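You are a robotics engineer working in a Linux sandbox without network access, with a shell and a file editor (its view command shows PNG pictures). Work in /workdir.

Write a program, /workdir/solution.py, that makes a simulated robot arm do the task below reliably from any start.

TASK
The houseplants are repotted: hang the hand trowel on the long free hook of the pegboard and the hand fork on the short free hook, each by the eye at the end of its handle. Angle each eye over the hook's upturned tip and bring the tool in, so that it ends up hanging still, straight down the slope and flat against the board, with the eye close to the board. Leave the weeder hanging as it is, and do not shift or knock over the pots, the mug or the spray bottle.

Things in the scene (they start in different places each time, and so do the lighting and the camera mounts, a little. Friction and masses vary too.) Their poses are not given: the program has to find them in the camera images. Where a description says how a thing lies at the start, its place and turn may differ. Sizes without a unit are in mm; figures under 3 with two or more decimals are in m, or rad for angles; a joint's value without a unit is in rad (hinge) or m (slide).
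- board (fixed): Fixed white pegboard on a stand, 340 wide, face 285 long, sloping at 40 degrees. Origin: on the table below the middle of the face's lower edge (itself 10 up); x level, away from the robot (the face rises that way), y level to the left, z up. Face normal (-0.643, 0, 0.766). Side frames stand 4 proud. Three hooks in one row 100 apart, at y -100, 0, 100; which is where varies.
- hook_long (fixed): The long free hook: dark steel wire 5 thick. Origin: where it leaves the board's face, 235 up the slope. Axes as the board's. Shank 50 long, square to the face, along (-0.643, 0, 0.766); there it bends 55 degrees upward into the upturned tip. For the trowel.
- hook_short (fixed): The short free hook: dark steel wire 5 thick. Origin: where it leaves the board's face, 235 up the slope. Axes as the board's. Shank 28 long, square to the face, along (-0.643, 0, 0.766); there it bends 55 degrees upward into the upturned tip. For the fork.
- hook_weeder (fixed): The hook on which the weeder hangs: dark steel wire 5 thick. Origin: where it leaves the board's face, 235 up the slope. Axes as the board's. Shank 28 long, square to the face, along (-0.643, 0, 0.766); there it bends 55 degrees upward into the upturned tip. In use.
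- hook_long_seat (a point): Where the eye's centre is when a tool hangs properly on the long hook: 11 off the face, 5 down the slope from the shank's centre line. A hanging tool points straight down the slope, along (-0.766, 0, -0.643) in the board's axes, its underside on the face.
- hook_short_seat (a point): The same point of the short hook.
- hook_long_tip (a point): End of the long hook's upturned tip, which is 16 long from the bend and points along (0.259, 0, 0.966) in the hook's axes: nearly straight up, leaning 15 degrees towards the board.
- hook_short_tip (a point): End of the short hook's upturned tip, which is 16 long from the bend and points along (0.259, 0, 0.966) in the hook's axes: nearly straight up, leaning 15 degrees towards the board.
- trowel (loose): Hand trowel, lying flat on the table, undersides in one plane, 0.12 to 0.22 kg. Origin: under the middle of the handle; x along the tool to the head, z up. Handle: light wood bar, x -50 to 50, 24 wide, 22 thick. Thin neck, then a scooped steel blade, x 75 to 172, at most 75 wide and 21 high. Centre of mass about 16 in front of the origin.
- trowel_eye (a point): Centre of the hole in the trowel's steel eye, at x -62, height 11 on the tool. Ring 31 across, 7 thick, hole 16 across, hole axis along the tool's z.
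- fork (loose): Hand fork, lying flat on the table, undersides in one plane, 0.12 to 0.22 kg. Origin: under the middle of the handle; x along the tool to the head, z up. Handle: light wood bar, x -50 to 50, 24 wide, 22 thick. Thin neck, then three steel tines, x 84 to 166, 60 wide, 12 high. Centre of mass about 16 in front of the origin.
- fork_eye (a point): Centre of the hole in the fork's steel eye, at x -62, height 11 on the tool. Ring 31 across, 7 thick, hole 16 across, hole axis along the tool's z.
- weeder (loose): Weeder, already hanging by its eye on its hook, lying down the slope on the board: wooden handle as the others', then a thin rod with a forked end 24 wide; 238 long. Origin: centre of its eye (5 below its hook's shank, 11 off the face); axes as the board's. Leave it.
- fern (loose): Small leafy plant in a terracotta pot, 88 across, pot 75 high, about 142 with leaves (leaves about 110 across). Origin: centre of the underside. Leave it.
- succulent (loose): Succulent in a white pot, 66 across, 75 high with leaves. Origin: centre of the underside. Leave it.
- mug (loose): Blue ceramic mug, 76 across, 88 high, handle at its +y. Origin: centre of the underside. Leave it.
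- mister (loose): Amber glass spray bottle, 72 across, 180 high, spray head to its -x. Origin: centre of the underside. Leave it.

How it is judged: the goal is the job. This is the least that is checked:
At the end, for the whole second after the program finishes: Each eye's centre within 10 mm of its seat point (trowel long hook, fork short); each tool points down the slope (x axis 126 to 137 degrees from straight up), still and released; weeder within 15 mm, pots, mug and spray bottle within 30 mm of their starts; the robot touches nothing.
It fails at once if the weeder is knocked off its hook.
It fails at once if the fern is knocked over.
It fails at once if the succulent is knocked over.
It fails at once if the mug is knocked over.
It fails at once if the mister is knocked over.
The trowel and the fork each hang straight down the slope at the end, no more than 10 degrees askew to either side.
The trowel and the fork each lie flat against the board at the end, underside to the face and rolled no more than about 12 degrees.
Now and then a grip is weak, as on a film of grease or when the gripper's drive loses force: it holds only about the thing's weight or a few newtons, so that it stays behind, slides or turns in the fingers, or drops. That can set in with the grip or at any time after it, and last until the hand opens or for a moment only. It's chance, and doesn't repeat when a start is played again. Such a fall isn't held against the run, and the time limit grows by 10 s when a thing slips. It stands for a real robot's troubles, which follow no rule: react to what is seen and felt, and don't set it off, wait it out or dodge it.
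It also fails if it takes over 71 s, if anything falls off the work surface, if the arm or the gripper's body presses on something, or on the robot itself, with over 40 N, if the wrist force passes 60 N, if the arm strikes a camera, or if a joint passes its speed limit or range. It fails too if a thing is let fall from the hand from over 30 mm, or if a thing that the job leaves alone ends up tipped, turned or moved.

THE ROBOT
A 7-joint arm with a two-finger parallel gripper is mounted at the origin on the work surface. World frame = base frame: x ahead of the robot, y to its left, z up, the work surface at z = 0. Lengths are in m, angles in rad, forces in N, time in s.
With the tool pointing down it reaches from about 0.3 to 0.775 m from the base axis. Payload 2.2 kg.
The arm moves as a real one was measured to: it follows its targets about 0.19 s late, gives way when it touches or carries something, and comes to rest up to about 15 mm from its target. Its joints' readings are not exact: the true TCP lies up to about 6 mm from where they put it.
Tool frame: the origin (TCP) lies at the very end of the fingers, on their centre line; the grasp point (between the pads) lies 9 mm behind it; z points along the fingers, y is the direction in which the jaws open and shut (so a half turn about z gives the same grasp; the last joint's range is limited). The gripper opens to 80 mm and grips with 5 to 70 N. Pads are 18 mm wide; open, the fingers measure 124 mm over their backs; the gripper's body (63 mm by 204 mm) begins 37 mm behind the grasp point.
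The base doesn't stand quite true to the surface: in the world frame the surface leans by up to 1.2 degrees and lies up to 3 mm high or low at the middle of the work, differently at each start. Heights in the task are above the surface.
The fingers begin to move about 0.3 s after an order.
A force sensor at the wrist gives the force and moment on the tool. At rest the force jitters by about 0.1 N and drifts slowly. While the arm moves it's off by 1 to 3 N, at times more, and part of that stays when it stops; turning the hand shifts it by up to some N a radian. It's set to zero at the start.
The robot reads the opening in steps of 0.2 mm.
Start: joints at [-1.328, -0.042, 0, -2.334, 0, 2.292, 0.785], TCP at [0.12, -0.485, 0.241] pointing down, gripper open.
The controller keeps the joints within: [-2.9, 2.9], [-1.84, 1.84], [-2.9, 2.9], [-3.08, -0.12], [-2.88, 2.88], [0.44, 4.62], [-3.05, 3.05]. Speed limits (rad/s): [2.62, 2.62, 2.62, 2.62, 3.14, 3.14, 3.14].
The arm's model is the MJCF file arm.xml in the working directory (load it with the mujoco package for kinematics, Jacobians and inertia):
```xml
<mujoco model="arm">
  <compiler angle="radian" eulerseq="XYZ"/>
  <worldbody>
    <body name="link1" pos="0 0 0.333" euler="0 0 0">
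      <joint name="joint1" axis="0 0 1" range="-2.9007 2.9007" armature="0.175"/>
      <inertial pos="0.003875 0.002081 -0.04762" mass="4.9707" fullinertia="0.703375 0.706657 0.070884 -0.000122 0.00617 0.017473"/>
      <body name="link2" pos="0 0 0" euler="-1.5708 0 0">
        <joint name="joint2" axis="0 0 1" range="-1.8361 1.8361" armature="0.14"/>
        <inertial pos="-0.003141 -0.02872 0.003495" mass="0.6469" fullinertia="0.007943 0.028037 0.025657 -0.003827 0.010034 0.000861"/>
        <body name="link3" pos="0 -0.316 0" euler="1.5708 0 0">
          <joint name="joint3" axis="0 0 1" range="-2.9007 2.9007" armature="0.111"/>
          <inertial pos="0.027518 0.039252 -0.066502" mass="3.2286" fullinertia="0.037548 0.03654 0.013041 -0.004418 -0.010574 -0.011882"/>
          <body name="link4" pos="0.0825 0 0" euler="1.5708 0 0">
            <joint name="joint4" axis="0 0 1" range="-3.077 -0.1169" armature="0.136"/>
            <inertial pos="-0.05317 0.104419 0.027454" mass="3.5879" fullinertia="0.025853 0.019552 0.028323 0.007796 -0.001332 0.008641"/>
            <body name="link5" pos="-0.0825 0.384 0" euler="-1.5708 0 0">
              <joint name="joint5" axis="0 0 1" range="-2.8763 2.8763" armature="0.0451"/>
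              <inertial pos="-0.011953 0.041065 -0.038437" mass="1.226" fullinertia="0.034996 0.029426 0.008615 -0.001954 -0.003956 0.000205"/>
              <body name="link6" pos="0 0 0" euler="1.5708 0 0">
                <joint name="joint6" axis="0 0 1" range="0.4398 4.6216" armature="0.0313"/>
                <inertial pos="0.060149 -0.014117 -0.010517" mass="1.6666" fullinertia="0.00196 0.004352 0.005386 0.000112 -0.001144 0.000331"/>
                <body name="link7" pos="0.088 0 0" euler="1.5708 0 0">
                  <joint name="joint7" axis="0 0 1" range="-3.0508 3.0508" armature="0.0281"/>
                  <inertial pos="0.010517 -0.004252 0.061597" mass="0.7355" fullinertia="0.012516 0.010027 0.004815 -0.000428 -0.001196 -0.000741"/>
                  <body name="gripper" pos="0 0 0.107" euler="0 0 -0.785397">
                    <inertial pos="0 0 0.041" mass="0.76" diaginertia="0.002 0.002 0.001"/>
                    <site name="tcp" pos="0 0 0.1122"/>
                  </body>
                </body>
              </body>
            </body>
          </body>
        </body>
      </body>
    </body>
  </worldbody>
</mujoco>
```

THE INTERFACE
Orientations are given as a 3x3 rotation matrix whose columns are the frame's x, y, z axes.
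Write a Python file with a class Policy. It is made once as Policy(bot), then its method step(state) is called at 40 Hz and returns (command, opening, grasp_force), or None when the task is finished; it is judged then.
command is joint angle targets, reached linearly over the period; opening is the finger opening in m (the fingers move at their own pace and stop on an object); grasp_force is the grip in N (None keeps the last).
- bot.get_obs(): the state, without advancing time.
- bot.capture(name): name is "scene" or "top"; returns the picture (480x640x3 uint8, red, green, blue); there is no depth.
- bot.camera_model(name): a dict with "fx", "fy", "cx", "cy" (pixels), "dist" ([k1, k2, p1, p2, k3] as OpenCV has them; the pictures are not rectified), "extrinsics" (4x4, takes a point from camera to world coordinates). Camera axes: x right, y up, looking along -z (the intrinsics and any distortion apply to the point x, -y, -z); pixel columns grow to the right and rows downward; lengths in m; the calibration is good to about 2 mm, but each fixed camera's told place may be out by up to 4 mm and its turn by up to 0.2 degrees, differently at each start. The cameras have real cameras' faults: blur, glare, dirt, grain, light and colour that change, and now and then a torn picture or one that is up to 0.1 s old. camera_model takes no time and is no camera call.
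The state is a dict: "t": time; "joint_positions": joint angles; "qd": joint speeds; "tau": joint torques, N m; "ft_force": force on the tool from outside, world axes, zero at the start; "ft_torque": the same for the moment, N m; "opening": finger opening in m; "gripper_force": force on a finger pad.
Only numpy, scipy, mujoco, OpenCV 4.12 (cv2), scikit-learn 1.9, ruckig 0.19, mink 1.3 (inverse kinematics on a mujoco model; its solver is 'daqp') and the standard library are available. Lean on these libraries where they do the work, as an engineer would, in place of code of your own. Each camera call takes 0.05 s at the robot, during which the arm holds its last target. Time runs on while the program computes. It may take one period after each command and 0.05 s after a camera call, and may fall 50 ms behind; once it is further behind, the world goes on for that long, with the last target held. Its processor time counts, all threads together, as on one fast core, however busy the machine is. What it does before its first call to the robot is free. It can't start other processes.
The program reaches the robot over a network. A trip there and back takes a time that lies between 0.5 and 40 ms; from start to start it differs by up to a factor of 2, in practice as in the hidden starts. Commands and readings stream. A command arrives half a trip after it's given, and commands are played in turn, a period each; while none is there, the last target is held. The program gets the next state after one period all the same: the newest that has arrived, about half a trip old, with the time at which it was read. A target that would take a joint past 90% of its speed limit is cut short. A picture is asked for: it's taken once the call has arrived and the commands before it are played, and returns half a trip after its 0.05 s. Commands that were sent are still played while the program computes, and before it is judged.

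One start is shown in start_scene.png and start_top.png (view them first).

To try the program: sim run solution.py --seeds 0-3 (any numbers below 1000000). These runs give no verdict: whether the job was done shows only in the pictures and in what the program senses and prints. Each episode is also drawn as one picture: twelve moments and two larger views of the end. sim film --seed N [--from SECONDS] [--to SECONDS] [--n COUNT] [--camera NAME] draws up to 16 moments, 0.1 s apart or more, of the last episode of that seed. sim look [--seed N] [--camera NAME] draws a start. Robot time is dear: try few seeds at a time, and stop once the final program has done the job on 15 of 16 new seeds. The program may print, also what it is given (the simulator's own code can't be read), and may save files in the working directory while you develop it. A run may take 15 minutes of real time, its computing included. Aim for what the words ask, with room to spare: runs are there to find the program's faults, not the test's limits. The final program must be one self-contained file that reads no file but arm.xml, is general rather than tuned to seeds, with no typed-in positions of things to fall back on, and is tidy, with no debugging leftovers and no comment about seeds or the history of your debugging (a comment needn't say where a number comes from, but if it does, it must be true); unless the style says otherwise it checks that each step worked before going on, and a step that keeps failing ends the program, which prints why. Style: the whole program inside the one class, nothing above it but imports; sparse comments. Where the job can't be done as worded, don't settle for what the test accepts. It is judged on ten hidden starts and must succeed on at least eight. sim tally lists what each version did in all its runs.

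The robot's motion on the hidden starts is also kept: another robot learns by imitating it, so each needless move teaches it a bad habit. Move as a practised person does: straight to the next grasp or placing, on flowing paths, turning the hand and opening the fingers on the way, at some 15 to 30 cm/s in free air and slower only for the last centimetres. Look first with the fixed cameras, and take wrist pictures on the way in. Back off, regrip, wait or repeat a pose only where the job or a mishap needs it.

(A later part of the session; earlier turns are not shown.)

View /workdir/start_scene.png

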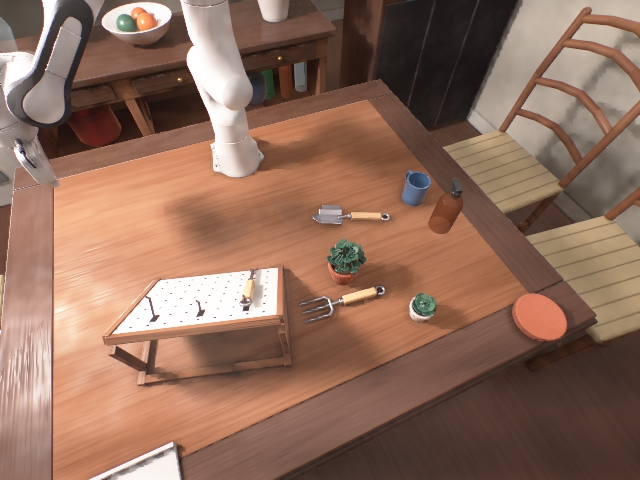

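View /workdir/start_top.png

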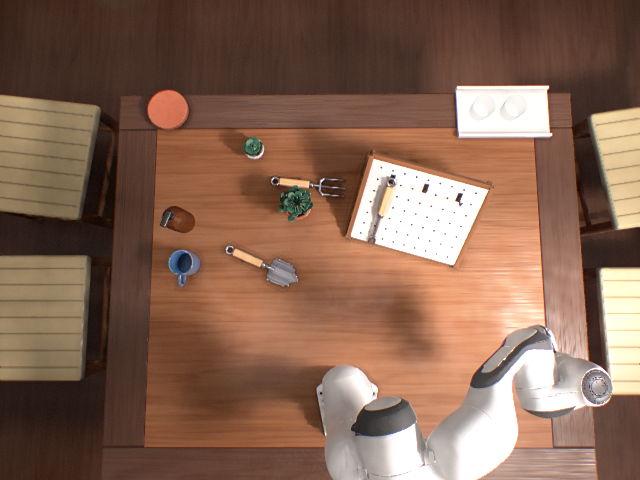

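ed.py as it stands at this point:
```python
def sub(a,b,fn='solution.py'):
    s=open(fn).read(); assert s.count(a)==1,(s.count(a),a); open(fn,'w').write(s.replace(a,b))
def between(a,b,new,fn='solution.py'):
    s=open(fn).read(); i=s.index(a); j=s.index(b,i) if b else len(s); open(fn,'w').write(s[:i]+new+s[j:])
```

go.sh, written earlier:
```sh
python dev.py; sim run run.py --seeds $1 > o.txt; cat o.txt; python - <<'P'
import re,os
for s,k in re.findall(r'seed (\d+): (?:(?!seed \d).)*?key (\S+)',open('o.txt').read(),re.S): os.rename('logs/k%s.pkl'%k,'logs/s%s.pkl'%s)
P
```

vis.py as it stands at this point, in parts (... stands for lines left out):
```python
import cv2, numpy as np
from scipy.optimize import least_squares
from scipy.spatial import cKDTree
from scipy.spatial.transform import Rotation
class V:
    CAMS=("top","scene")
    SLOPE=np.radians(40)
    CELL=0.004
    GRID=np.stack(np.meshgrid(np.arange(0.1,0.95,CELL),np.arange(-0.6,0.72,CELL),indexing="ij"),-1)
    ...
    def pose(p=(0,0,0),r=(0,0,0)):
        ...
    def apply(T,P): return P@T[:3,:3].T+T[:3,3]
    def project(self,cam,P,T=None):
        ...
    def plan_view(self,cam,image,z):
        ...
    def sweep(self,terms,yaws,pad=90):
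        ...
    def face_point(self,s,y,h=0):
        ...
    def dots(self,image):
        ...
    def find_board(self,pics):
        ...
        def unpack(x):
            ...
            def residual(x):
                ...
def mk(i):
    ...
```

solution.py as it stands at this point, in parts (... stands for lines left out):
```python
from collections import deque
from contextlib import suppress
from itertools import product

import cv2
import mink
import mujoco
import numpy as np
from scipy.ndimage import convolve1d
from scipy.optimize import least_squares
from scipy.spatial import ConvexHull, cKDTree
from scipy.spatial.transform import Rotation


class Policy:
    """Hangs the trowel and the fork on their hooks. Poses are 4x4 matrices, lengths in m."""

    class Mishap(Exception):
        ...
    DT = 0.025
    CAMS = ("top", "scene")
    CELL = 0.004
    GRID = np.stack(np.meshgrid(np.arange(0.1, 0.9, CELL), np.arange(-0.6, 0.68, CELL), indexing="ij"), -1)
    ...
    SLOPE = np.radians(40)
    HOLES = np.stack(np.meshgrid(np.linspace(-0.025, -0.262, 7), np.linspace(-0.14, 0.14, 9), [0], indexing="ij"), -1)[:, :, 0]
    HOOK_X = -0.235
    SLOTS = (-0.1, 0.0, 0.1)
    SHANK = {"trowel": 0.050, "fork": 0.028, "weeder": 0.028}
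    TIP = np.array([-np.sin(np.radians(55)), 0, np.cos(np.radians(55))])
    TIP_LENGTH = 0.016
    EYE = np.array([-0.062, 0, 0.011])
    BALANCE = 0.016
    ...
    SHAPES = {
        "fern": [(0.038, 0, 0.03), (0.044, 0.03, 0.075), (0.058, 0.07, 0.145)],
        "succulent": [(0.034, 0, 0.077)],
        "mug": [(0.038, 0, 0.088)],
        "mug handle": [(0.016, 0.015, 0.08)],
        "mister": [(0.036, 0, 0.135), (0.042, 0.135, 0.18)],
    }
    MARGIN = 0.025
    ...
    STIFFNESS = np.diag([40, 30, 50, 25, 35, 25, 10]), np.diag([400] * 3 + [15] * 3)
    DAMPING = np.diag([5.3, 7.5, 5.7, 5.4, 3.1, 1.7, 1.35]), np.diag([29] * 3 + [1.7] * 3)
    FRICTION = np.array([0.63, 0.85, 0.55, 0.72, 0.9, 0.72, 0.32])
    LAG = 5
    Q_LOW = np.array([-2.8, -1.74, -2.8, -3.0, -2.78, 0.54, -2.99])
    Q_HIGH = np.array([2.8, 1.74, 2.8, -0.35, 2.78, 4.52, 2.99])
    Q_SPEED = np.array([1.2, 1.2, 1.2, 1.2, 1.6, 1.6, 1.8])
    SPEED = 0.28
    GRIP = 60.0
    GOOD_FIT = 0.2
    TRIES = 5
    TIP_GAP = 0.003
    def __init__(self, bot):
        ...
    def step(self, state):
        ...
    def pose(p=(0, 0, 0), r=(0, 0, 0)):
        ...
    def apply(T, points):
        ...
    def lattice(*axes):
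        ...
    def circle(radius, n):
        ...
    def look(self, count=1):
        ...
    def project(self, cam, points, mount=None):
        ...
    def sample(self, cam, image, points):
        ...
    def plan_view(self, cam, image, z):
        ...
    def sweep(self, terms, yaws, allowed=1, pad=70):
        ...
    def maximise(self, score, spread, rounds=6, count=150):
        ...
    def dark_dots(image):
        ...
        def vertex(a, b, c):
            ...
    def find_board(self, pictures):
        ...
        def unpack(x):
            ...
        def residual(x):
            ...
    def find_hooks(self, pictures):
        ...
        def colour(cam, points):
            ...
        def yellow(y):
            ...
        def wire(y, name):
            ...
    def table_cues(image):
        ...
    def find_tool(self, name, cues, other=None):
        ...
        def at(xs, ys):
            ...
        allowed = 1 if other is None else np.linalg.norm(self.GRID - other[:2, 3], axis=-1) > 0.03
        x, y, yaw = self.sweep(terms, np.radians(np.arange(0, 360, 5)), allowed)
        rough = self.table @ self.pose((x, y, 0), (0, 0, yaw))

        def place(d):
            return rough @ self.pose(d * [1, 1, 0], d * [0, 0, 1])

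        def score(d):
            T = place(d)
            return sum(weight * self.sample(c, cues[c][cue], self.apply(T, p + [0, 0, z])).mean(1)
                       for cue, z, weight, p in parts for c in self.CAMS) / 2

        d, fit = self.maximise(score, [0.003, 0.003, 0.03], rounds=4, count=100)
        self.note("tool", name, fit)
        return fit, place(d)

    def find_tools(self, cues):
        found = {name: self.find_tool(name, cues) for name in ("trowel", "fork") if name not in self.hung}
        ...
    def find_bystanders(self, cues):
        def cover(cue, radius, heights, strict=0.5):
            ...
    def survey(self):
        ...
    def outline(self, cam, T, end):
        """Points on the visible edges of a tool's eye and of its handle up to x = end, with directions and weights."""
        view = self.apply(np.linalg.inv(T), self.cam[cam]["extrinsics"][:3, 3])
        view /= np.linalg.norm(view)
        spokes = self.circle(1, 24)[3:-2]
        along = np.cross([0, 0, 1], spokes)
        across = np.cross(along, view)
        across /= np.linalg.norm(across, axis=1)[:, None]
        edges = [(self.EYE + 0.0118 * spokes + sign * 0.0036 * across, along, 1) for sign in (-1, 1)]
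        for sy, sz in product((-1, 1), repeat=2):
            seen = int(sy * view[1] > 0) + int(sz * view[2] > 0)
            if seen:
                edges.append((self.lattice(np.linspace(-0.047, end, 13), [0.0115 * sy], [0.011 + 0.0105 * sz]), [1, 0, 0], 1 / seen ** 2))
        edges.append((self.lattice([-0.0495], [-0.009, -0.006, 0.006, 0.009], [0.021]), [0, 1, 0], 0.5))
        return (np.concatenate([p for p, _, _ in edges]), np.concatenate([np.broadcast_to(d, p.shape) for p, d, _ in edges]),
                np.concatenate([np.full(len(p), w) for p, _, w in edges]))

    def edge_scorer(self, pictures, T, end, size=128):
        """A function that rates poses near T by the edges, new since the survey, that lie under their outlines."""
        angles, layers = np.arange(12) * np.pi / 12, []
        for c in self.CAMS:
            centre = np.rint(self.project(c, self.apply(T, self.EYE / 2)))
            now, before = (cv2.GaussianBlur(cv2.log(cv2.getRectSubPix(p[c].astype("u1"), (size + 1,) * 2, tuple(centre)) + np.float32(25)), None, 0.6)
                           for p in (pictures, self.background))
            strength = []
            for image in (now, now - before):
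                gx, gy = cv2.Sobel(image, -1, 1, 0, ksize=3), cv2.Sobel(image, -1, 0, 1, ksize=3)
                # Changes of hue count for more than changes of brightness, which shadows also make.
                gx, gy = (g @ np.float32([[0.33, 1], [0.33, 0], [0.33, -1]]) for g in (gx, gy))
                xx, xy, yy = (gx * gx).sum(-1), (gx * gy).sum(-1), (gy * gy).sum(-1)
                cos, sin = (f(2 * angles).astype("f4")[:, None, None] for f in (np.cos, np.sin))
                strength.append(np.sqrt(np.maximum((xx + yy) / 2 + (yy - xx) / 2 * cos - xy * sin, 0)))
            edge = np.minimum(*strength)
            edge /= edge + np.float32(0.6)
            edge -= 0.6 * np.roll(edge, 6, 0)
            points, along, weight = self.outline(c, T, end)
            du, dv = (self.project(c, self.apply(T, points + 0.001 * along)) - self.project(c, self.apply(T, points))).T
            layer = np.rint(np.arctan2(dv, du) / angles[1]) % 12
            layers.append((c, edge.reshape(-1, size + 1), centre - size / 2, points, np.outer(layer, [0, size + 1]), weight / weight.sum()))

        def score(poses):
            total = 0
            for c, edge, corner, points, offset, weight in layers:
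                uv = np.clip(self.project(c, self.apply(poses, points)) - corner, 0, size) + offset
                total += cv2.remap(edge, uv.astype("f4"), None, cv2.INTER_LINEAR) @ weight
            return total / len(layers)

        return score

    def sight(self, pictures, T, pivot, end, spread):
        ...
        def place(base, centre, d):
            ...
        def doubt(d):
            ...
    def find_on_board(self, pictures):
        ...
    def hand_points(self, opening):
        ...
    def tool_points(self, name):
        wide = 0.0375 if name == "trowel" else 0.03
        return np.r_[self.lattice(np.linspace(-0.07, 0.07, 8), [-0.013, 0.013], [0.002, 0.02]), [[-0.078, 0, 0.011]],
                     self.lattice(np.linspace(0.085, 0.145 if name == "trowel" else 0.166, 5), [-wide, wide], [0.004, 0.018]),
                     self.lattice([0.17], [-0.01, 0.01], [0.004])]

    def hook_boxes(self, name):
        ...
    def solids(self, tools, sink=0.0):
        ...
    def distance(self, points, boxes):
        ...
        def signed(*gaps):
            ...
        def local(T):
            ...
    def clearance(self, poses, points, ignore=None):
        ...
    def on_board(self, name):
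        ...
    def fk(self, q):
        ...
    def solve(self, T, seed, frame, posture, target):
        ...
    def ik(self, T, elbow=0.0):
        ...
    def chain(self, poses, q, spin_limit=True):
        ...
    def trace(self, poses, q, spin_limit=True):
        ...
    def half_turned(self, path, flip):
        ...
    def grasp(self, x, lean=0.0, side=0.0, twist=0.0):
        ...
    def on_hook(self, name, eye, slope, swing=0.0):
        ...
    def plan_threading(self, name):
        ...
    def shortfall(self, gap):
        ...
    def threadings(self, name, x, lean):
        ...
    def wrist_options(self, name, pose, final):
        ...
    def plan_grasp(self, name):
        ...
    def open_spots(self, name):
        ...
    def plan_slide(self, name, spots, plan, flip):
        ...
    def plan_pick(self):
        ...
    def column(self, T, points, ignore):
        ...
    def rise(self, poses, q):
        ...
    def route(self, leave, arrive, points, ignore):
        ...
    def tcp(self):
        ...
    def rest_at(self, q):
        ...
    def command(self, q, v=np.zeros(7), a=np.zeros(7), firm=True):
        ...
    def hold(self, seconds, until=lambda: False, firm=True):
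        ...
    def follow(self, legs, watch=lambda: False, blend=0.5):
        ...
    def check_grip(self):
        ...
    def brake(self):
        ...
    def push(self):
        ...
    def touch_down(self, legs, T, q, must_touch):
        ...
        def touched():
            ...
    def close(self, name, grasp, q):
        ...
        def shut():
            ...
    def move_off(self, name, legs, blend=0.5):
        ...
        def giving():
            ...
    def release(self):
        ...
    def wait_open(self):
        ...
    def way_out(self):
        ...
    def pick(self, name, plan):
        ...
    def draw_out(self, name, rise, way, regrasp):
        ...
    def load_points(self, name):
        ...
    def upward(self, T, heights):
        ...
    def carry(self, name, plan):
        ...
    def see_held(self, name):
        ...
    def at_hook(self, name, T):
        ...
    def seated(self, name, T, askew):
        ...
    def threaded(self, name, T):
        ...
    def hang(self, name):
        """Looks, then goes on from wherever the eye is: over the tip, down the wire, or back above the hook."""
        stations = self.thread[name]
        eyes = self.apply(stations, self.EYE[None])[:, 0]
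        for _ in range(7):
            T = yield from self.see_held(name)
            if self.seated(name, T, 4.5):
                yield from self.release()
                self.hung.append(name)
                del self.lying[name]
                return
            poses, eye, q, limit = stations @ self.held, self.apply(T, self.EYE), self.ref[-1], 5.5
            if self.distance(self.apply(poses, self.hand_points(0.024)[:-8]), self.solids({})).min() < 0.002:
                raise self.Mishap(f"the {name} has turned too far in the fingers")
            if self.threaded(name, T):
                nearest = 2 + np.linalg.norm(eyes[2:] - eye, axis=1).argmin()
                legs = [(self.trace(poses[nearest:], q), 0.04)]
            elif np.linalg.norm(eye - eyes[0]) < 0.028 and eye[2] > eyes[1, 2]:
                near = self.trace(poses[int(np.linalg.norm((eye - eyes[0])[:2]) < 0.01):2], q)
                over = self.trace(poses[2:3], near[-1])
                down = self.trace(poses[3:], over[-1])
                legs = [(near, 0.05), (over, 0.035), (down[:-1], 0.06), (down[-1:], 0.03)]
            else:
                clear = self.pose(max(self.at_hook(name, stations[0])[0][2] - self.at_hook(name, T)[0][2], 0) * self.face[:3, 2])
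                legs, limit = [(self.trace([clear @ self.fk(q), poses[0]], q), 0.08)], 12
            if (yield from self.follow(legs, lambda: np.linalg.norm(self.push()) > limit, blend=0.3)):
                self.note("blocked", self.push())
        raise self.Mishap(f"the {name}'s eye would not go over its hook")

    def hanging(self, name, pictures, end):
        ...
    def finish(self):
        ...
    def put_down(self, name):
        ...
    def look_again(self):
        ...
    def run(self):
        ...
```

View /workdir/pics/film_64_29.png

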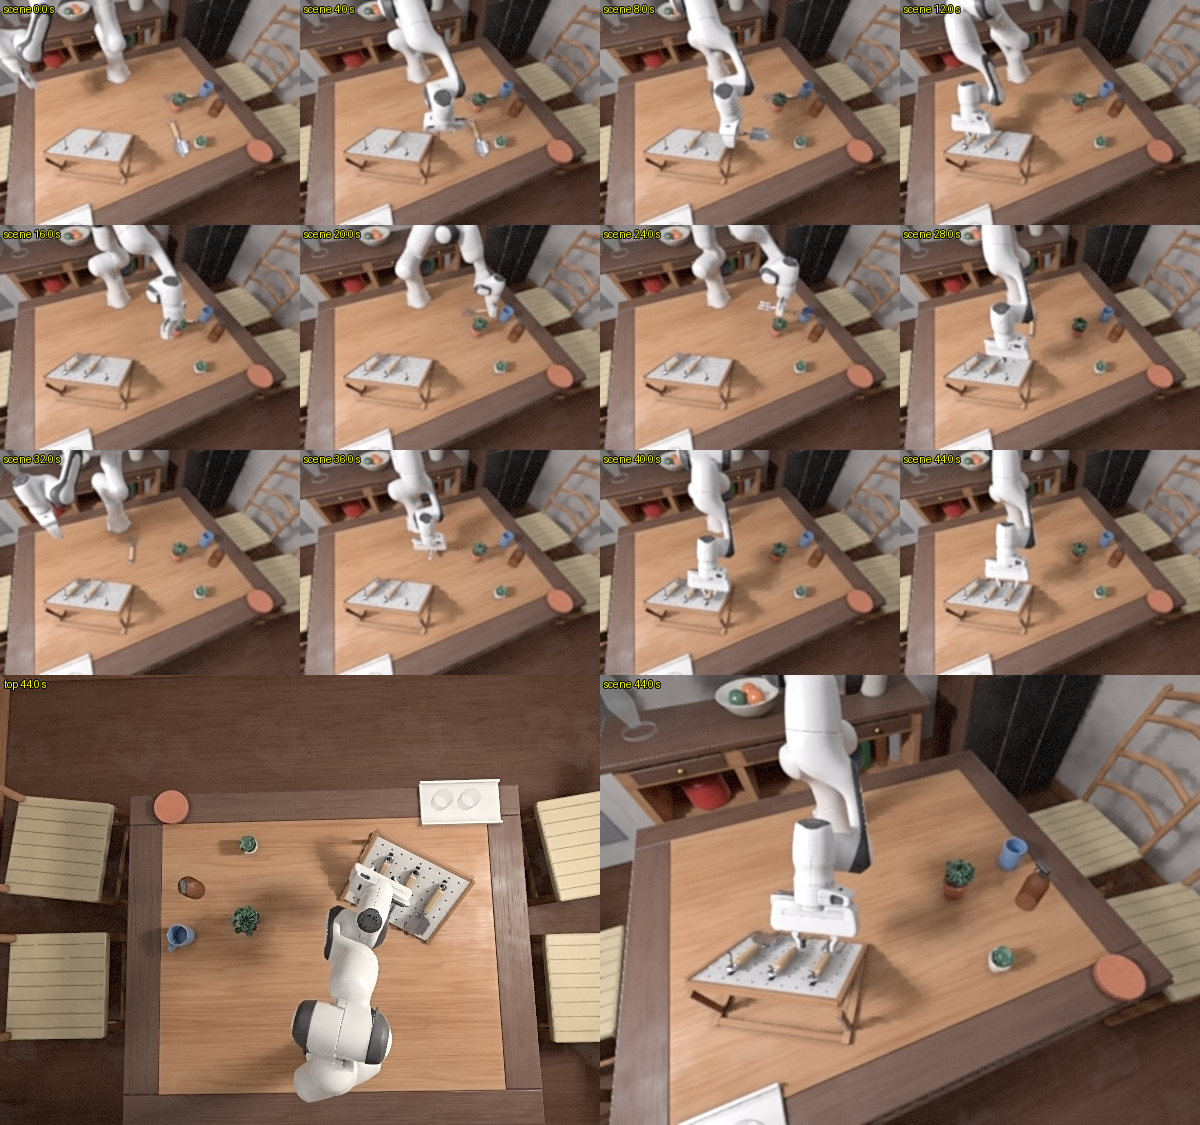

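```bash
cd /workdir && python - <<'P'
import re
from ed import sub
sub('''            if (yield from self.follow(legs, lambda: np.linalg.norm(self.push()) > limit, blend=0.3)):
                self.note("blocked", self.push())
''','''            yield from self.follow(legs, lambda: np.linalg.norm(self.push()) > limit, blend=0.3)
''')
s=open('solution.py').read()
s=''.join(l for l in s.splitlines(True) if not re.match(r'\s*(self\.note\(|self\.keep\(|best\["note"\])',l))
open('solution.py','w').write(s)
P
grep -n "note\|keep(" solution.py; awk 'length>125{print NR": "length": "$0}' solution.py; python -m pyflakes solution.py 2>&1 | head
```

```text
28: 127:     HOLES = np.stack(np.meshgrid(np.linspace(-0.025, -0.262, 7), np.linspace(-0.14, 0.14, 9), [0], indexing="ij"), -1)[:, :, 0]
266: 138:             head, gaps = at([102, 120, 140, 158], [-26.5, 0, 26.5]), np.r_[at([105, 122, 140, 157], [-13, 13]), at([110, 150], [-41, 41])]
268: 167:             head, gaps = np.r_[at([88, 110, 135], [-27, -13, 13, 27]), at([150, 163], [0])], np.r_[at([90, 115, 140], [-47, 47]), at([166], [-24, 24]), at([184], [0])]
270: 144:                  ("steel", 0.011, -0.45, np.r_[self.circle(0.023, 8)[2:7] + eye, at([-30, 0, 30, 62], [-22, 22]), at([-40, -15, 15, 42], [0])]),
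274: 130:         terms = [(sum(self.plan_view(c, cues[c][cue], z) for c in self.CAMS) * weight / len(p), p) for cue, z, weight, p in parts]
322: 131:         handle = np.stack([around * k + [*self.things["mug"], z] for k, z in ((1, 0.072), (1.15, 0.06), (1.15, 0.04), (1, 0.025))])
323: 126:         blue = np.prod([self.sample(c, cues[c]["blue"], self.apply(self.table, handle)).mean(0) + 0.05 for c in self.CAMS], 0)
349: 138:                 edges.append((self.lattice(np.linspace(-0.047, end, 13), [0.0115 * sy], [0.011 + 0.0105 * sz]), [1, 0, 0], 1 / seen ** 2))
359: 150:             now, before = (cv2.GaussianBlur(cv2.log(cv2.getRectSubPix(p[c].astype("u1"), (size + 1,) * 2, tuple(centre)) + np.float32(25)), None, 0.6)
375: 140:             layers.append((c, edge.reshape(-1, size + 1), centre - size / 2, points, np.outer(layer, [0, size + 1]), weight / weight.sum()))
400: 131:         d = self.maximise(lambda d: scorer(place(rough, self.EYE, d)) - doubt(d * [0.5, 0.5, 0.5, 1, 1] + start * [0, 0, 0, 0, 1]),
425: 135:         rim = np.r_[self.lattice([-0.0315, 0.0315], np.linspace(-0.102, 0.102, 13)), self.lattice([-0.016, 0, 0.016], [-0.102, 0.102])]
434: 126:                      self.lattice(np.linspace(0.085, 0.145 if name == "trowel" else 0.166, 5), [-wide, wide], [0.004, 0.018]),
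552: 126:         """Pose of a tool that slopes and swings aside by the given angles, its eye at a point relative to its hook's foot."""
614: 133:         along, leans = [-0.04, -0.028, -0.012, -0.004, 0.006, 0.016, 0.026, 0.036, 0.044, 0.056], rad([-45, -30, -15, 0, 12, 24, 36])
615: 127:         x, lean, side, twist = np.r_[self.lattice(along, leans, [0, -0.008, 0.008, -0.016, 0.016], rad([0, -10, 10, -20, 20])),
619: 143:         cost = np.where(direct, awkward, 4 + 0.3 * awkward + by_eye) + np.abs(side) / 0.012 + ~by_eye * np.abs(twist) / (0.15 + 0.15 * ~direct)
630: 136:                     cost[k] += self.shortfall(self.clearance(poses[k], self.hand_points(width), name)) + np.maximum(pushed - crowded, 0)
642: 130:             for flip, effort, q, hover in self.wrist_options(name, poses[k], (x[k], lean[k]) if direct[k] else (self.BALANCE, 0)):
786: 135:         qs = convolve1d(np.array([np.interp(t, times, k) for k in np.array(knots).T]).T, window / window.sum(), axis=0, mode="nearest")
887: 131:         T = yield from self.touch_down([(path, self.SPEED), (down[1::-1], 0.15)], plan["pose"], plan["q"], not self.on_board(name))
932: 133:                 for turned in expected @ self.pose(pads, np.outer(np.radians(np.arange(-50, 51, 10)), [0, 1, 0])) @ self.pose(-pads):
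944: 127:         return self.apply(local, self.EYE) - [self.HOOK_X, self.slot[name], 0], Rotation.from_matrix(local[:3, :3]).as_rotvec()
978: 129:                 clear = self.pose(max(self.at_hook(name, stations[0])[0][2] - self.at_hook(name, T)[0][2], 0) * self.face[:3, 2])
solution.py:11:1: 'scipy.spatial.ConvexHull' imported but unused
```

```bash
cd /workdir && python - <<'P'
from ed import sub
sub("from scipy.spatial import ConvexHull, cKDTree","from scipy.spatial import cKDTree")
sub('''    HOLES = np.stack(np.meshgrid(np.linspace(-0.025, -0.262, 7), np.linspace(-0.14, 0.14, 9), [0], indexing="ij"), -1)[:, :, 0]
''','''    HOLES = np.array(list(product(np.linspace(-0.025, -0.262, 7), np.linspace(-0.14, 0.14, 9), [0]))).reshape(7, 9, 3)
''')
sub('''            head, gaps = at([102, 120, 140, 158], [-26.5, 0, 26.5]), np.r_[at([105, 122, 140, 157], [-13, 13]), at([110, 150], [-41, 41])]
''','''            head = at([102, 120, 140, 158], [-26.5, 0, 26.5])
            gaps = np.r_[at([105, 122, 140, 157], [-13, 13]), at([110, 150], [-41, 41])]
''')
sub('''            head, gaps = np.r_[at([88, 110, 135], [-27, -13, 13, 27]), at([150, 163], [0])], np.r_[at([90, 115, 140], [-47, 47]), at([166], [-24, 24]), at([184], [0])]
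''','''            head = np.r_[at([88, 110, 135], [-27, -13, 13, 27]), at([150, 163], [0])]
            gaps = np.r_[at([90, 115, 140], [-47, 47]), at([166], [-24, 24]), at([184], [0])]
        bare = np.r_[self.circle(0.023, 8)[2:7] + eye, at([-30, 0, 30, 62], [-22, 22]), at([-40, -15, 15, 42], [0])]
''')
sub('''                 ("steel", 0.011, -0.45, np.r_[self.circle(0.023, 8)[2:7] + eye, at([-30, 0, 30, 62], [-22, 22]), at([-40, -15, 15, 42], [0])]),
                 ("steel", 0.011, 0.55, head), ("steel", 0.011, -0.55, gaps),
''','''                 ("steel", 0.011, -0.45, bare),
                 ("steel", 0.011, 0.55, head),
                 ("steel", 0.011, -0.55, gaps),
''')
sub('''        terms = [(sum(self.plan_view(c, cues[c][cue], z) for c in self.CAMS) * weight / len(p), p) for cue, z, weight, p in parts]
''','''        terms = [(sum(self.plan_view(c, cues[c][cue], z) for c in self.CAMS) * weight / len(p), p)
                 for cue, z, weight, p in parts]
''')
sub('''        handle = np.stack([around * k + [*self.things["mug"], z] for k, z in ((1, 0.072), (1.15, 0.06), (1.15, 0.04), (1, 0.025))])
        blue = np.prod([self.sample(c, cues[c]["blue"], self.apply(self.table, handle)).mean(0) + 0.05 for c in self.CAMS], 0)
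''','''        arc = (1, 0.072), (1.15, 0.06), (1.15, 0.04), (1, 0.025)
        handle = self.apply(self.table, np.stack([around * k + [*self.things["mug"], z] for k, z in arc]))
        blue = np.prod([self.sample(c, cues[c]["blue"], handle).mean(0) + 0.05 for c in self.CAMS], 0)
''')
sub('''                edges.append((self.lattice(np.linspace(-0.047, end, 13), [0.0115 * sy], [0.011 + 0.0105 * sz]), [1, 0, 0], 1 / seen ** 2))
''','''                line = self.lattice(np.linspace(-0.047, end, 13), [0.0115 * sy], [0.011 + 0.0105 * sz])
                edges.append((line, [1, 0, 0], 1 / seen ** 2))
''')
sub('''        return (np.concatenate([p for p, _, _ in edges]), np.concatenate([np.broadcast_to(d, p.shape) for p, d, _ in edges]),
''','''        return (np.concatenate([p for p, _, _ in edges]),
                np.concatenate([np.broadcast_to(d, p.shape) for p, d, _ in edges]),
''')
sub('''            now, before = (cv2.GaussianBlur(cv2.log(cv2.getRectSubPix(p[c].astype("u1"), (size + 1,) * 2, tuple(centre)) + np.float32(25)), None, 0.6)
                           for p in (pictures, self.background))
''','''            crops = (cv2.getRectSubPix(p[c].astype("u1"), (size + 1,) * 2, tuple(centre)) for p in (pictures, self.background))
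            now, before = (cv2.GaussianBlur(cv2.log(crop + np.float32(25)), None, 0.6) for crop in crops)
''')
sub('''            layer = np.rint(np.arctan2(dv, du) / angles[1]) % 12
            layers.append((c, edge.reshape(-1, size + 1), centre - size / 2, points, np.outer(layer, [0, size + 1]), weight / weight.sum()))
''','''            offset = np.outer(np.rint(np.arctan2(dv, du) / angles[1]) % 12, [0, size + 1])
            layers.append((c, edge.reshape(-1, size + 1), centre - size / 2, points, offset, weight / weight.sum()))
''')
sub('''        d = self.maximise(lambda d: scorer(place(rough, self.EYE, d)) - doubt(d * [0.5, 0.5, 0.5, 1, 1] + start * [0, 0, 0, 0, 1]),
                          [0.0018, 0.0018, 0.0025, spread[3], 0.04], rounds=5, count=120)[0]
''','''
        def score(d):
            return scorer(place(rough, self.EYE, d)) - doubt(d * [0.5, 0.5, 0.5, 1, 1] + start * [0, 0, 0, 0, 1])

        d, _ = self.maximise(score, [0.0018, 0.0018, 0.0025, spread[3], 0.04], rounds=5, count=120)
''')
sub('''np.linspace(-0.102, 0.102, 13)), self.lattice([-0.016''','''np.linspace(-0.102, 0.102, 13)),
                    self.lattice([-0.016''')
sub('''        wide = 0.0375 if name == "trowel" else 0.03
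''','''        wide, end = (0.0375, 0.145) if name == "trowel" else (0.03, 0.166)
''')
sub('''0.145 if name == "trowel" else 0.166, 5)''','end, 5)')
sub('''"""Pose of a tool that slopes and swings aside by the given angles, its eye at a point relative to its hook's foot."""''','''"""Pose of a tool with the given slope and sideways swing, its eye at a point relative to its hook's foot."""''')
sub('''        along, leans = [-0.04, -0.028, -0.012, -0.004, 0.006, 0.016, 0.026, 0.036, 0.044, 0.056], rad([-45, -30, -15, 0, 12, 24, 36])
        x, lean, side, twist = np.r_[self.lattice(along, leans, [0, -0.008, 0.008, -0.016, 0.016], rad([0, -10, 10, -20, 20])),
                                     self.lattice(self.EYE[:1], leans[:4], [0, -0.012, 0.012], rad([-30, -15, 0, 15, 30]))].T
''','''        along = [-0.04, -0.028, -0.012, -0.004, 0.006, 0.016, 0.026, 0.036, 0.044, 0.056]
        leans = rad([-45, -30, -15, 0, 12, 24, 36])
        on_handle = self.lattice(along, leans, [0, -0.008, 0.008, -0.016, 0.016], rad([0, -10, 10, -20, 20]))
        on_eye = self.lattice(self.EYE[:1], leans[:4], [0, -0.012, 0.012], rad([-30, -15, 0, 15, 30]))
        x, lean, side, twist = np.r_[on_handle, on_eye].T
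''')
sub(''' + np.abs(side) / 0.012 + ~by_eye * np.abs(twist) / (0.15 + 0.15 * ~direct)
''',''' + np.abs(side) / 0.012
        cost += ~by_eye * np.abs(twist) / (0.15 + 0.15 * ~direct)
''')
sub('''self.hand_points(width), name)) + np.maximum(pushed - crowded, 0)
''','''self.hand_points(width), name))
                    cost[k] += np.maximum(pushed - crowded, 0)
''')
sub('''            for flip, effort, q, hover in self.wrist_options(name, poses[k], (x[k], lean[k]) if direct[k] else (self.BALANCE, 0)):
''','''            final = (x[k], lean[k]) if direct[k] else (self.BALANCE, 0)
            for flip, effort, q, hover in self.wrist_options(name, poses[k], final):
''')
sub('''        qs = convolve1d(np.array([np.interp(t, times, k) for k in np.array(knots).T]).T, window / window.sum(), axis=0, mode="nearest")
''','''        qs = np.array([np.interp(t, times, k) for k in np.array(knots).T]).T
        qs = convolve1d(qs, window / window.sum(), axis=0, mode="nearest")
''')
sub('''        T = yield from self.touch_down([(path, self.SPEED), (down[1::-1], 0.15)], plan''','''        legs = [(path, self.SPEED), (down[1::-1], 0.15)]
        T = yield from self.touch_down(legs, plan''')
sub('''                for turned in expected @ self.pose(pads, np.outer(np.radians(np.arange(-50, 51, 10)), [0, 1, 0])) @ self.pose(-pads):
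''','''                pitches = np.outer(np.radians(np.arange(-50, 51, 10)), [0, 1, 0])
                for turned in expected @ self.pose(pads, pitches) @ self.pose(-pads):
''')
sub('''        return self.apply(local, self.EYE) - [self.HOOK_X, self.slot[name], 0], Rotation''','''        eye = self.apply(local, self.EYE) - [self.HOOK_X, self.slot[name], 0]
        return eye, Rotation''')
sub('''                clear = self.pose(max(self.at_hook(name, stations[0])[0][2] - self.at_hook(name, T)[0][2], 0) * self.face[:3, 2])
''','''                normal = self.face[:3, 2]
                clear = self.pose(max((eyes[0] - eye) @ normal, 0) * normal)
''')
P
awk 'length>125{print NR": "length}' solution.py; python -m pyflakes solution.py; grep -n "#" solution.py; sed -n 335,350p solution.py; sed -n '/def hang(/,/def hanging/p' solution.py
```

```text
367: 127
26:    # Face frame: x down the slope, z out of the face, so a hanging tool has its axes.
37:    # Stacks of upright cylinders: radius, bottom, top.
47:    # Impedance, friction and delay of the arm, fitted to a recorded motion.
69:        # Along a path the hand may roll a little, which spares the wrist fast swings near its singularity.
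90:    # ---- geometry ----
115:    # ---- vision ----
372:                # Changes of hue count for more than changes of brightness, which shadows also make.
433:    # ---- clearance ----
497:    # ---- planning ----
636:        # Closing on the handle centres and aligns it; the round eye stays as it lies.
756:    # ---- motion ----
837:    # ---- the job ----
946:            # A handle caught askew holds the jaws apart.
        self.find_hooks(pictures)
        cues = {c: self.table_cues(pictures[c]) for c in self.CAMS}
        for name, (fit, T) in self.find_tools(cues).items():
            if fit < 0.6:
                raise self.Mishap(f"the {name} was not found")
            self.lying[name] = T
        self.find_bystanders(cues)

    def outline(self, cam, T, end):
        """Points on the visible edges of a tool's eye and of its handle up to x = end, with directions and weights."""
        view = self.apply(np.linalg.inv(T), self.cam[cam]["extrinsics"][:3, 3])
        view /= np.linalg.norm(view)
        spokes = self.circle(1, 24)[3:-2]
        along = np.cross([0, 0, 1], spokes)
        across = np.cross(along, view)
        across /= np.linalg.norm(across, axis=1)[:, None]
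    def hang(self, name):
        """Looks, then goes on from wherever the eye is: over the tip, down the wire, or back above the hook."""
        stations = self.thread[name]
        eyes = self.apply(stations, self.EYE[None])[:, 0]
        for _ in range(7):
            T = yield from self.see_held(name)
            if self.seated(name, T, 4.5):
                yield from self.release()
                self.hung.append(name)
                del self.lying[name]
                return
            poses, eye, q, limit = stations @ self.held, self.apply(T, self.EYE), self.ref[-1], 5.5
            if self.distance(self.apply(poses, self.hand_points(0.024)[:-8]), self.solids({})).min() < 0.002:
                raise self.Mishap(f"the {name} has turned too far in the fingers")
            if self.threaded(name, T):
                nearest = 2 + np.linalg.norm(eyes[2:] - eye, axis=1).argmin()
                legs = [(self.trace(poses[nearest:], q), 0.04)]
            elif np.linalg.norm(eye - eyes[0]) < 0.028 and eye[2] > eyes[1, 2]:
                near = self.trace(poses[int(np.linalg.norm((eye - eyes[0])[:2]) < 0.01):2], q)
                over = self.trace(poses[2:3], near[-1])
                down = self.trace(poses[3:], over[-1])
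                legs = [(near, 0.05), (over, 0.035), (down[:-1], 0.06), (down[-1:], 0.03)]
            else:
                normal = self.face[:3, 2]
                clear = self.pose(max((eyes[0] - eye) @ normal, 0) * normal)
                legs, limit = [(self.trace([clear @ self.fk(q), poses[0]], q), 0.08)], 12
            yield from self.follow(legs, lambda: np.linalg.norm(self.push()) > limit, blend=0.3)
        raise self.Mishap(f"the {name}'s eye would not go over its hook")

    def hanging(self, name, pictures, end):
```

```bash
cd /workdir && python - <<'P'
from ed import sub
sub('''            crops = (cv2.getRectSubPix(p[c].astype("u1"), (size + 1,) * 2, tuple(centre)) for p in (pictures, self.background))
''','''            crops = (cv2.getRectSubPix(p[c].astype("u1"), (size + 1,) * 2, tuple(centre))
                     for p in (pictures, self.background))
''')
P
md5sum solution.py; sim run solution.py --seeds 100-103
```

```text
ec192c473c33931a5b1c62fc0a20c8d8  solution.py
seed 100: ran (30.88 s, 1.29 s of it while the program computed)
  peaks (forces smoothed over 0.04 s; joint_speed as a share of its limit): {'wrist_N': 7.32, 'joint_speed': 0.52}
  printed:
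    Both tools are hanging.
seed 101: ran (28.02 s, 0.69 s of it while the program computed)
  peaks (forces smoothed over 0.04 s; joint_speed as a share of its limit): {'wrist_N': 7.3, 'joint_speed': 0.34}
  printed:
    Both tools are hanging.
seed 102: ran (28.97 s, 0.52 s of it while the program computed)
  peaks (forces smoothed over 0.04 s; joint_speed as a share of its limit): {'wrist_N': 9.82, 'joint_speed': 0.45}
  printed:
    Both tools are hanging.
seed 103: ran (55.68 s, 1.52 s of it while the program computed)
  peaks (forces smoothed over 0.04 s; joint_speed as a share of its limit): {'wrist_N': 17.29, 'joint_speed': 0.46}
  printed:
    29.8 s: the fork's eye would not go over its hook
    Both tools are hanging.
seed 100 drawn, picture: /workdir/pics/film_68_100.png
seed 101 drawn, picture: /workdir/pics/film_68_101.png
seed 102 drawn, picture: /workdir/pics/film_68_102.png
seed 103 drawn, picture: /workdir/pics/film_68_103.png
4 run
```

View /workdir/pics/film_68_103.png

```bash
cd /workdir && sim film --seed 103 --from 18 --to 31 --n 16 --camera scene; sim tally | tail -8
```

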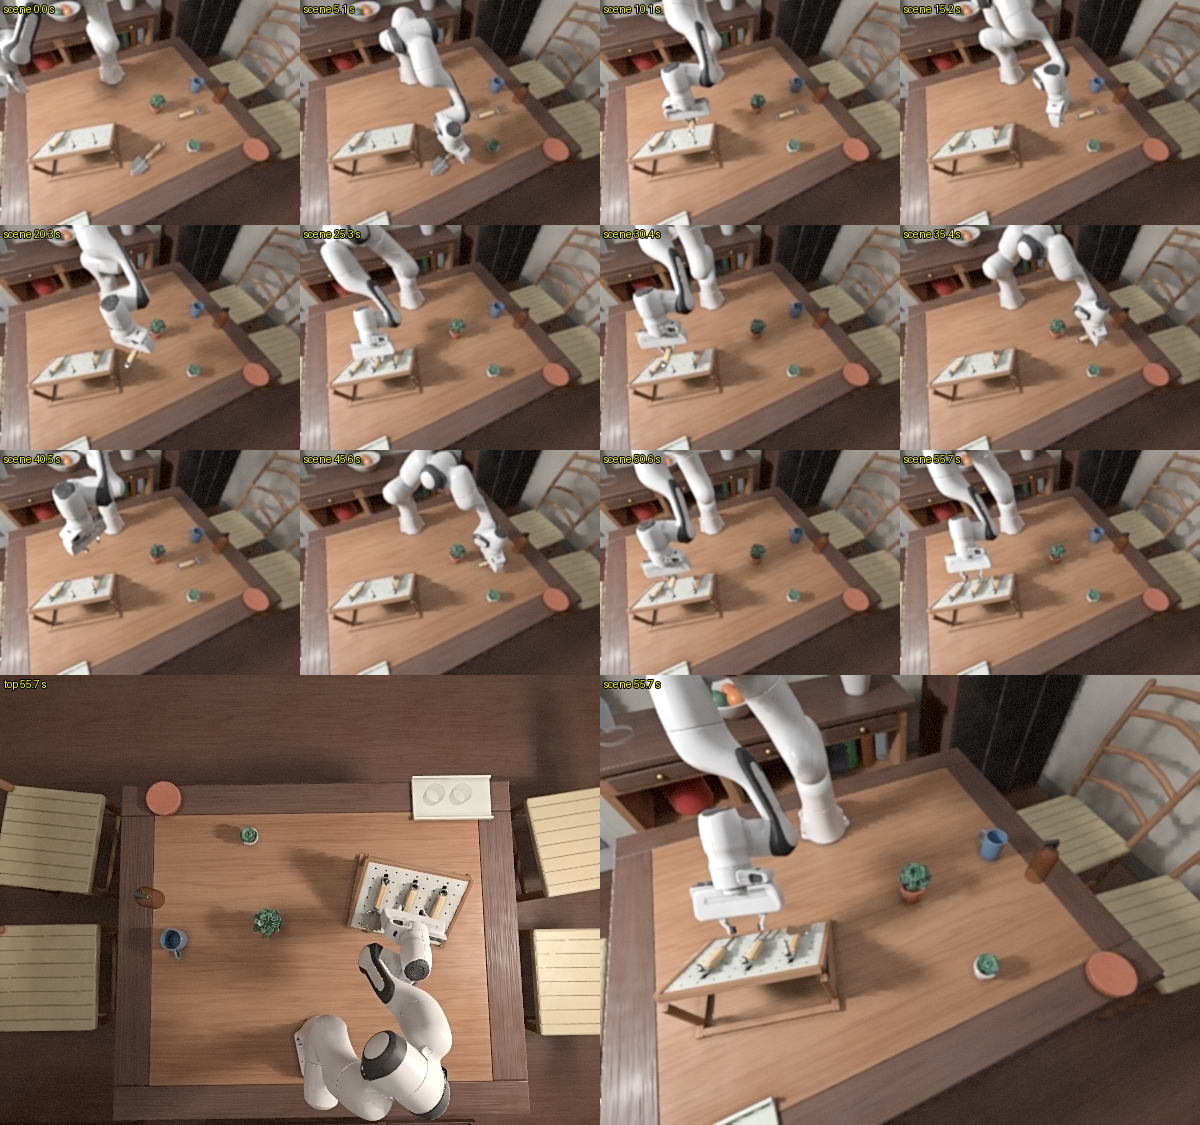

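```text
picture: /workdir/pics/part_1_103.png
version 4, cap.py: 24 runs, on seeds 16-39; peak wrist force 0 N, highest fall 0 mm, largest shift of a thing to be left alone 0 mm
version 5, run.py: 2 runs, on seeds 21-22; peak wrist force 11 N, highest fall 0 mm, largest shift of a thing to be left alone 0 mm
version 6, run.py: 6 runs, on seeds 16-20,23; peak wrist force 10 N, highest fall 1 mm, largest shift of a thing to be left alone 0 mm
version 7, run.py: 4 runs, on seeds 17,20,23,38; peak wrist force 14 N, highest fall 0 mm, largest shift of a thing to be left alone 0 mm
version 8, run.py: 4 runs, on seeds 21-22,24,28; peak wrist force 13 N, highest fall 141 mm, largest shift of a thing to be left alone 0 mm
version 9, run.py: 4 runs, on seeds 18,21,27,34; peak wrist force 15 N, highest fall 94 mm, largest shift of a thing to be left alone 0 mm
version 10, run.py: 3 runs, on seeds 25-26,29; peak wrist force 16 N, highest fall 37 mm, largest shift of a thing to be left alone 0 mm
version 11, solution.py as it stands: 4 runs, on seeds 100-103; peak wrist force 17 N, highest fall 1 mm, largest shift of a thing to be left alone 0 mm
```

View /workdir/pics/part_1_103.png

```bash
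cd /workdir && export OMP_NUM_THREADS=1 && sed -i "s/s=open('solution.py')/s=open('solution_dev.py')/" dev.py && bash go.sh 103; cat rep.py show.py
```

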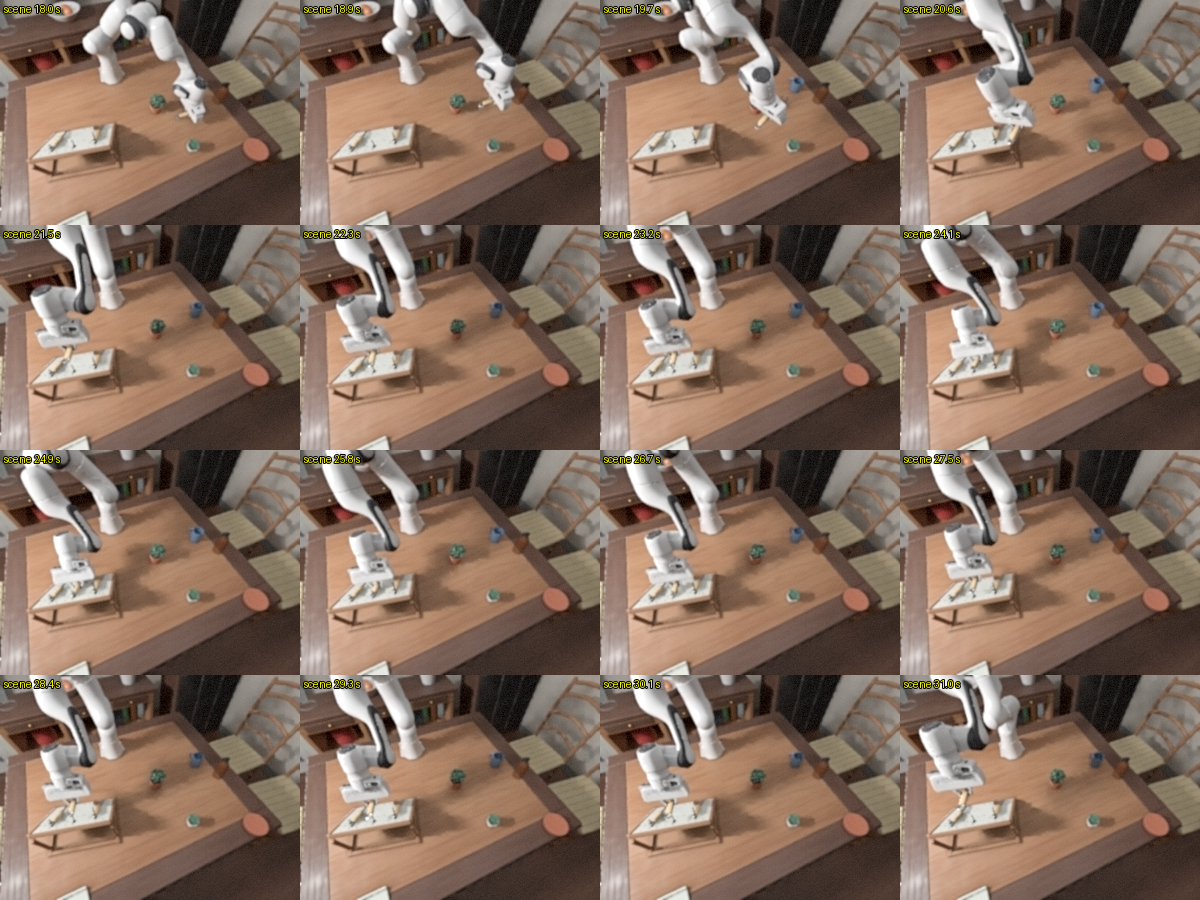

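```text
seed 103: ran (28.13 s, 0.96 s of it while the program computed)
  peaks (forces smoothed over 0.04 s; joint_speed as a share of its limit): {'wrist_N': 7.89, 'joint_speed': 0.45}
  printed:
    0.00 grasp trowel 0.016 0.0 0.0 0.0 0.0 0.0 0.1
    5.83 touch [-0.5  0.9 -0.3]
    6.61 closed 23.634 59.989
    9.88 seen trowel 0.33 [-8.3  5.9 -4.1] [-18.6  -4.3  73.7] [ -0.3 -21.5   1.1]
    12.86 seen trowel 0.306 [-0.6 -0.3  3.5] [ 2.   0.5 14.6] [ 0.  -0.6 -0.3]
    12.88 grasp fork 0.016 0.0 0.0 0.0 0.0 0.0 0.1
    17.47 touch [-0.2  0.2 -0.6]
    18.24 closed 23.634 59.846
    22.69 seen fork 0.305 [-1.8  5.5 -1.3] [-25.2  -6.9  49. ] [ -0.4 -22.4   1.2]
    25.12 seen fork 0.301 [-1.1  1.5 -1. ] [ 5.5 -1.8 11.9] [-0.2 -0.3 -0.5]
    26.62 hung trowel 0.336 [ 4.4  0.3 10.8] [ 0.   0.2 -2.5]
    26.62 hung fork 0.324 [ 6.4  0.1 10.3] [ 0.   0.2 -4.3]
    Both tools are hanging.
    key 0.329869
seed 103 drawn, picture: /workdir/pics/film_69_103.png
1 run
from show import *
rows=[]
for s in sys.argv[1:]:
    v,L=restore(s); P=L['keep'][-1]['pics']; B=v.background; out=[]; r=[]
    pts={n:v.apply(v.table,np.array([*v.things[n],z])) for n,z in(('fern',.1),('succulent',.05),('mug',.06),('mister',.1))}; pts['weeder']=v.apply(v.face,np.array([-.2,v.slot['weeder'],.01]))
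    for n,p in pts.items():
        m=[]
        for c in v.CAMS:
            u=tuple(np.rint(v.project(c,p))); a,b=(cv2.getRectSubPix(x[c].astype('u1'),(45,45),u) for x in(B,P))
            if c=='scene': r.append(cv2.resize(np.vstack([a,b]),None,fx=2.5,fy=2.5,interpolation=cv2.INTER_CUBIC)[:224])
            g=lambda x:cv2.GaussianBlur(np.log(x.mean(2)+20).astype('f4'),None,.7)
            try: cc,W=cv2.findTransformECC(g(a),g(b),np.eye(2,3,dtype='f4'),cv2.MOTION_EUCLIDEAN,(3,40,1e-4),None,1); m.append('%.1fpx/%.0fdeg'%(np.hypot(*(W@[22,22,1]-22)),abs(np.degrees(W[1,0]))))
            except cv2.error: m.append('?')
        out.append(n[:3]+' '+','.join(m))
    print(s,' | '.join(out))
    x,y=np.meshgrid(np.linspace(.17,-.17,360)*-1,np.linspace(-.29,-.08,224)); 
    r.append(v.sample('top',P['top'],v.apply(v.face,np.dstack([y,x,x*0+.011]).reshape(-1,3)).reshape(*x.shape,3)))
    for n in('trowel','fork'): r.append(crop(v,'scene',P['scene'],v.on_hook(n,(-.015,0,.011),v.SLOPE),(),28,4)[...,::-1])
    row=np.hstack(r)[...,::-1].copy(); cv2.putText(row,s,(2,14),0,.6,(255,255,255),2); rows.append(row)
cv2.imwrite('z.png',np.vstack(rows))
import sys
from off import *
from plot import plot
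def restore(s):
    L=pickle.load(open('logs/s%s.pkl'%s,'rb')); v=make(0); v.__dict__.update(L['attrs']); v.background={c:p.astype('f4') for c,p in v.background.items()}; return v,L
def crop(v,c,im,T,draw=(),r=30,k=7):
    u=np.rint(v.project(c,v.apply(T,np.array([[-.04,0,.011]])))[0]).astype(int); o=cv2.resize(np.pad(im,((r,r),(r,r),(0,0)))[u[1]:u[1]+2*r,u[0]:u[0]+2*r,::-1].astype('u1'),None,fx=k,fy=k,interpolation=cv2.INTER_CUBIC)
    for D,col in draw:
        for P in(v.circle(.0118,24)+v.EYE,np.array([[-.05,-.012,.011],[0,-.012,.011],[0,.012,.011],[-.05,.012,.011]])):
            cv2.polylines(o,[np.rint((v.project(c,v.apply(D,P))-u+r+.5)*k-.5).astype('i4')],True,col)
    return o
def traces(s):
    v,L=restore(s); S=L['steps']; t=np.array([x[0]['t'] for x in S]); p=np.array([v.fk(x[0]['joint_positions'])[:3,3] for x in S]); r=np.array([v.fk(x[1])[:3,3] for x in S])
    g=lambda k:[x[0][k] for x in S]
    plot(t,[('p',p),('speed',np.linalg.norm(np.gradient(p,t,axis=0),axis=1)),('err mm',(p-r)*1e3,-8,8),('qd',g('qd')),('F',g('ft_force'),-12,12),('M',g('ft_torque')),('open,grip',np.c_[np.array(g('opening'))*1e3,g('gripper_force')])],'tr.png',H=190)
if __name__=="__main__":
    rows=[]
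    for s in sys.argv[1:]:
        v,L=restore(s)
        for n in('trowel','fork'):
            K=[k for k in L['keep'] if k['name']==n][:2]
            if len(K)==2: rows.append(np.hstack([crop(v,c,k['pics'][c],k['T'],[(k['T'],(0,0,255))]) for k in K for c in v.CAMS]))
    cv2.imwrite('z.png',np.vstack(rows)); traces(sys.argv[1])
```

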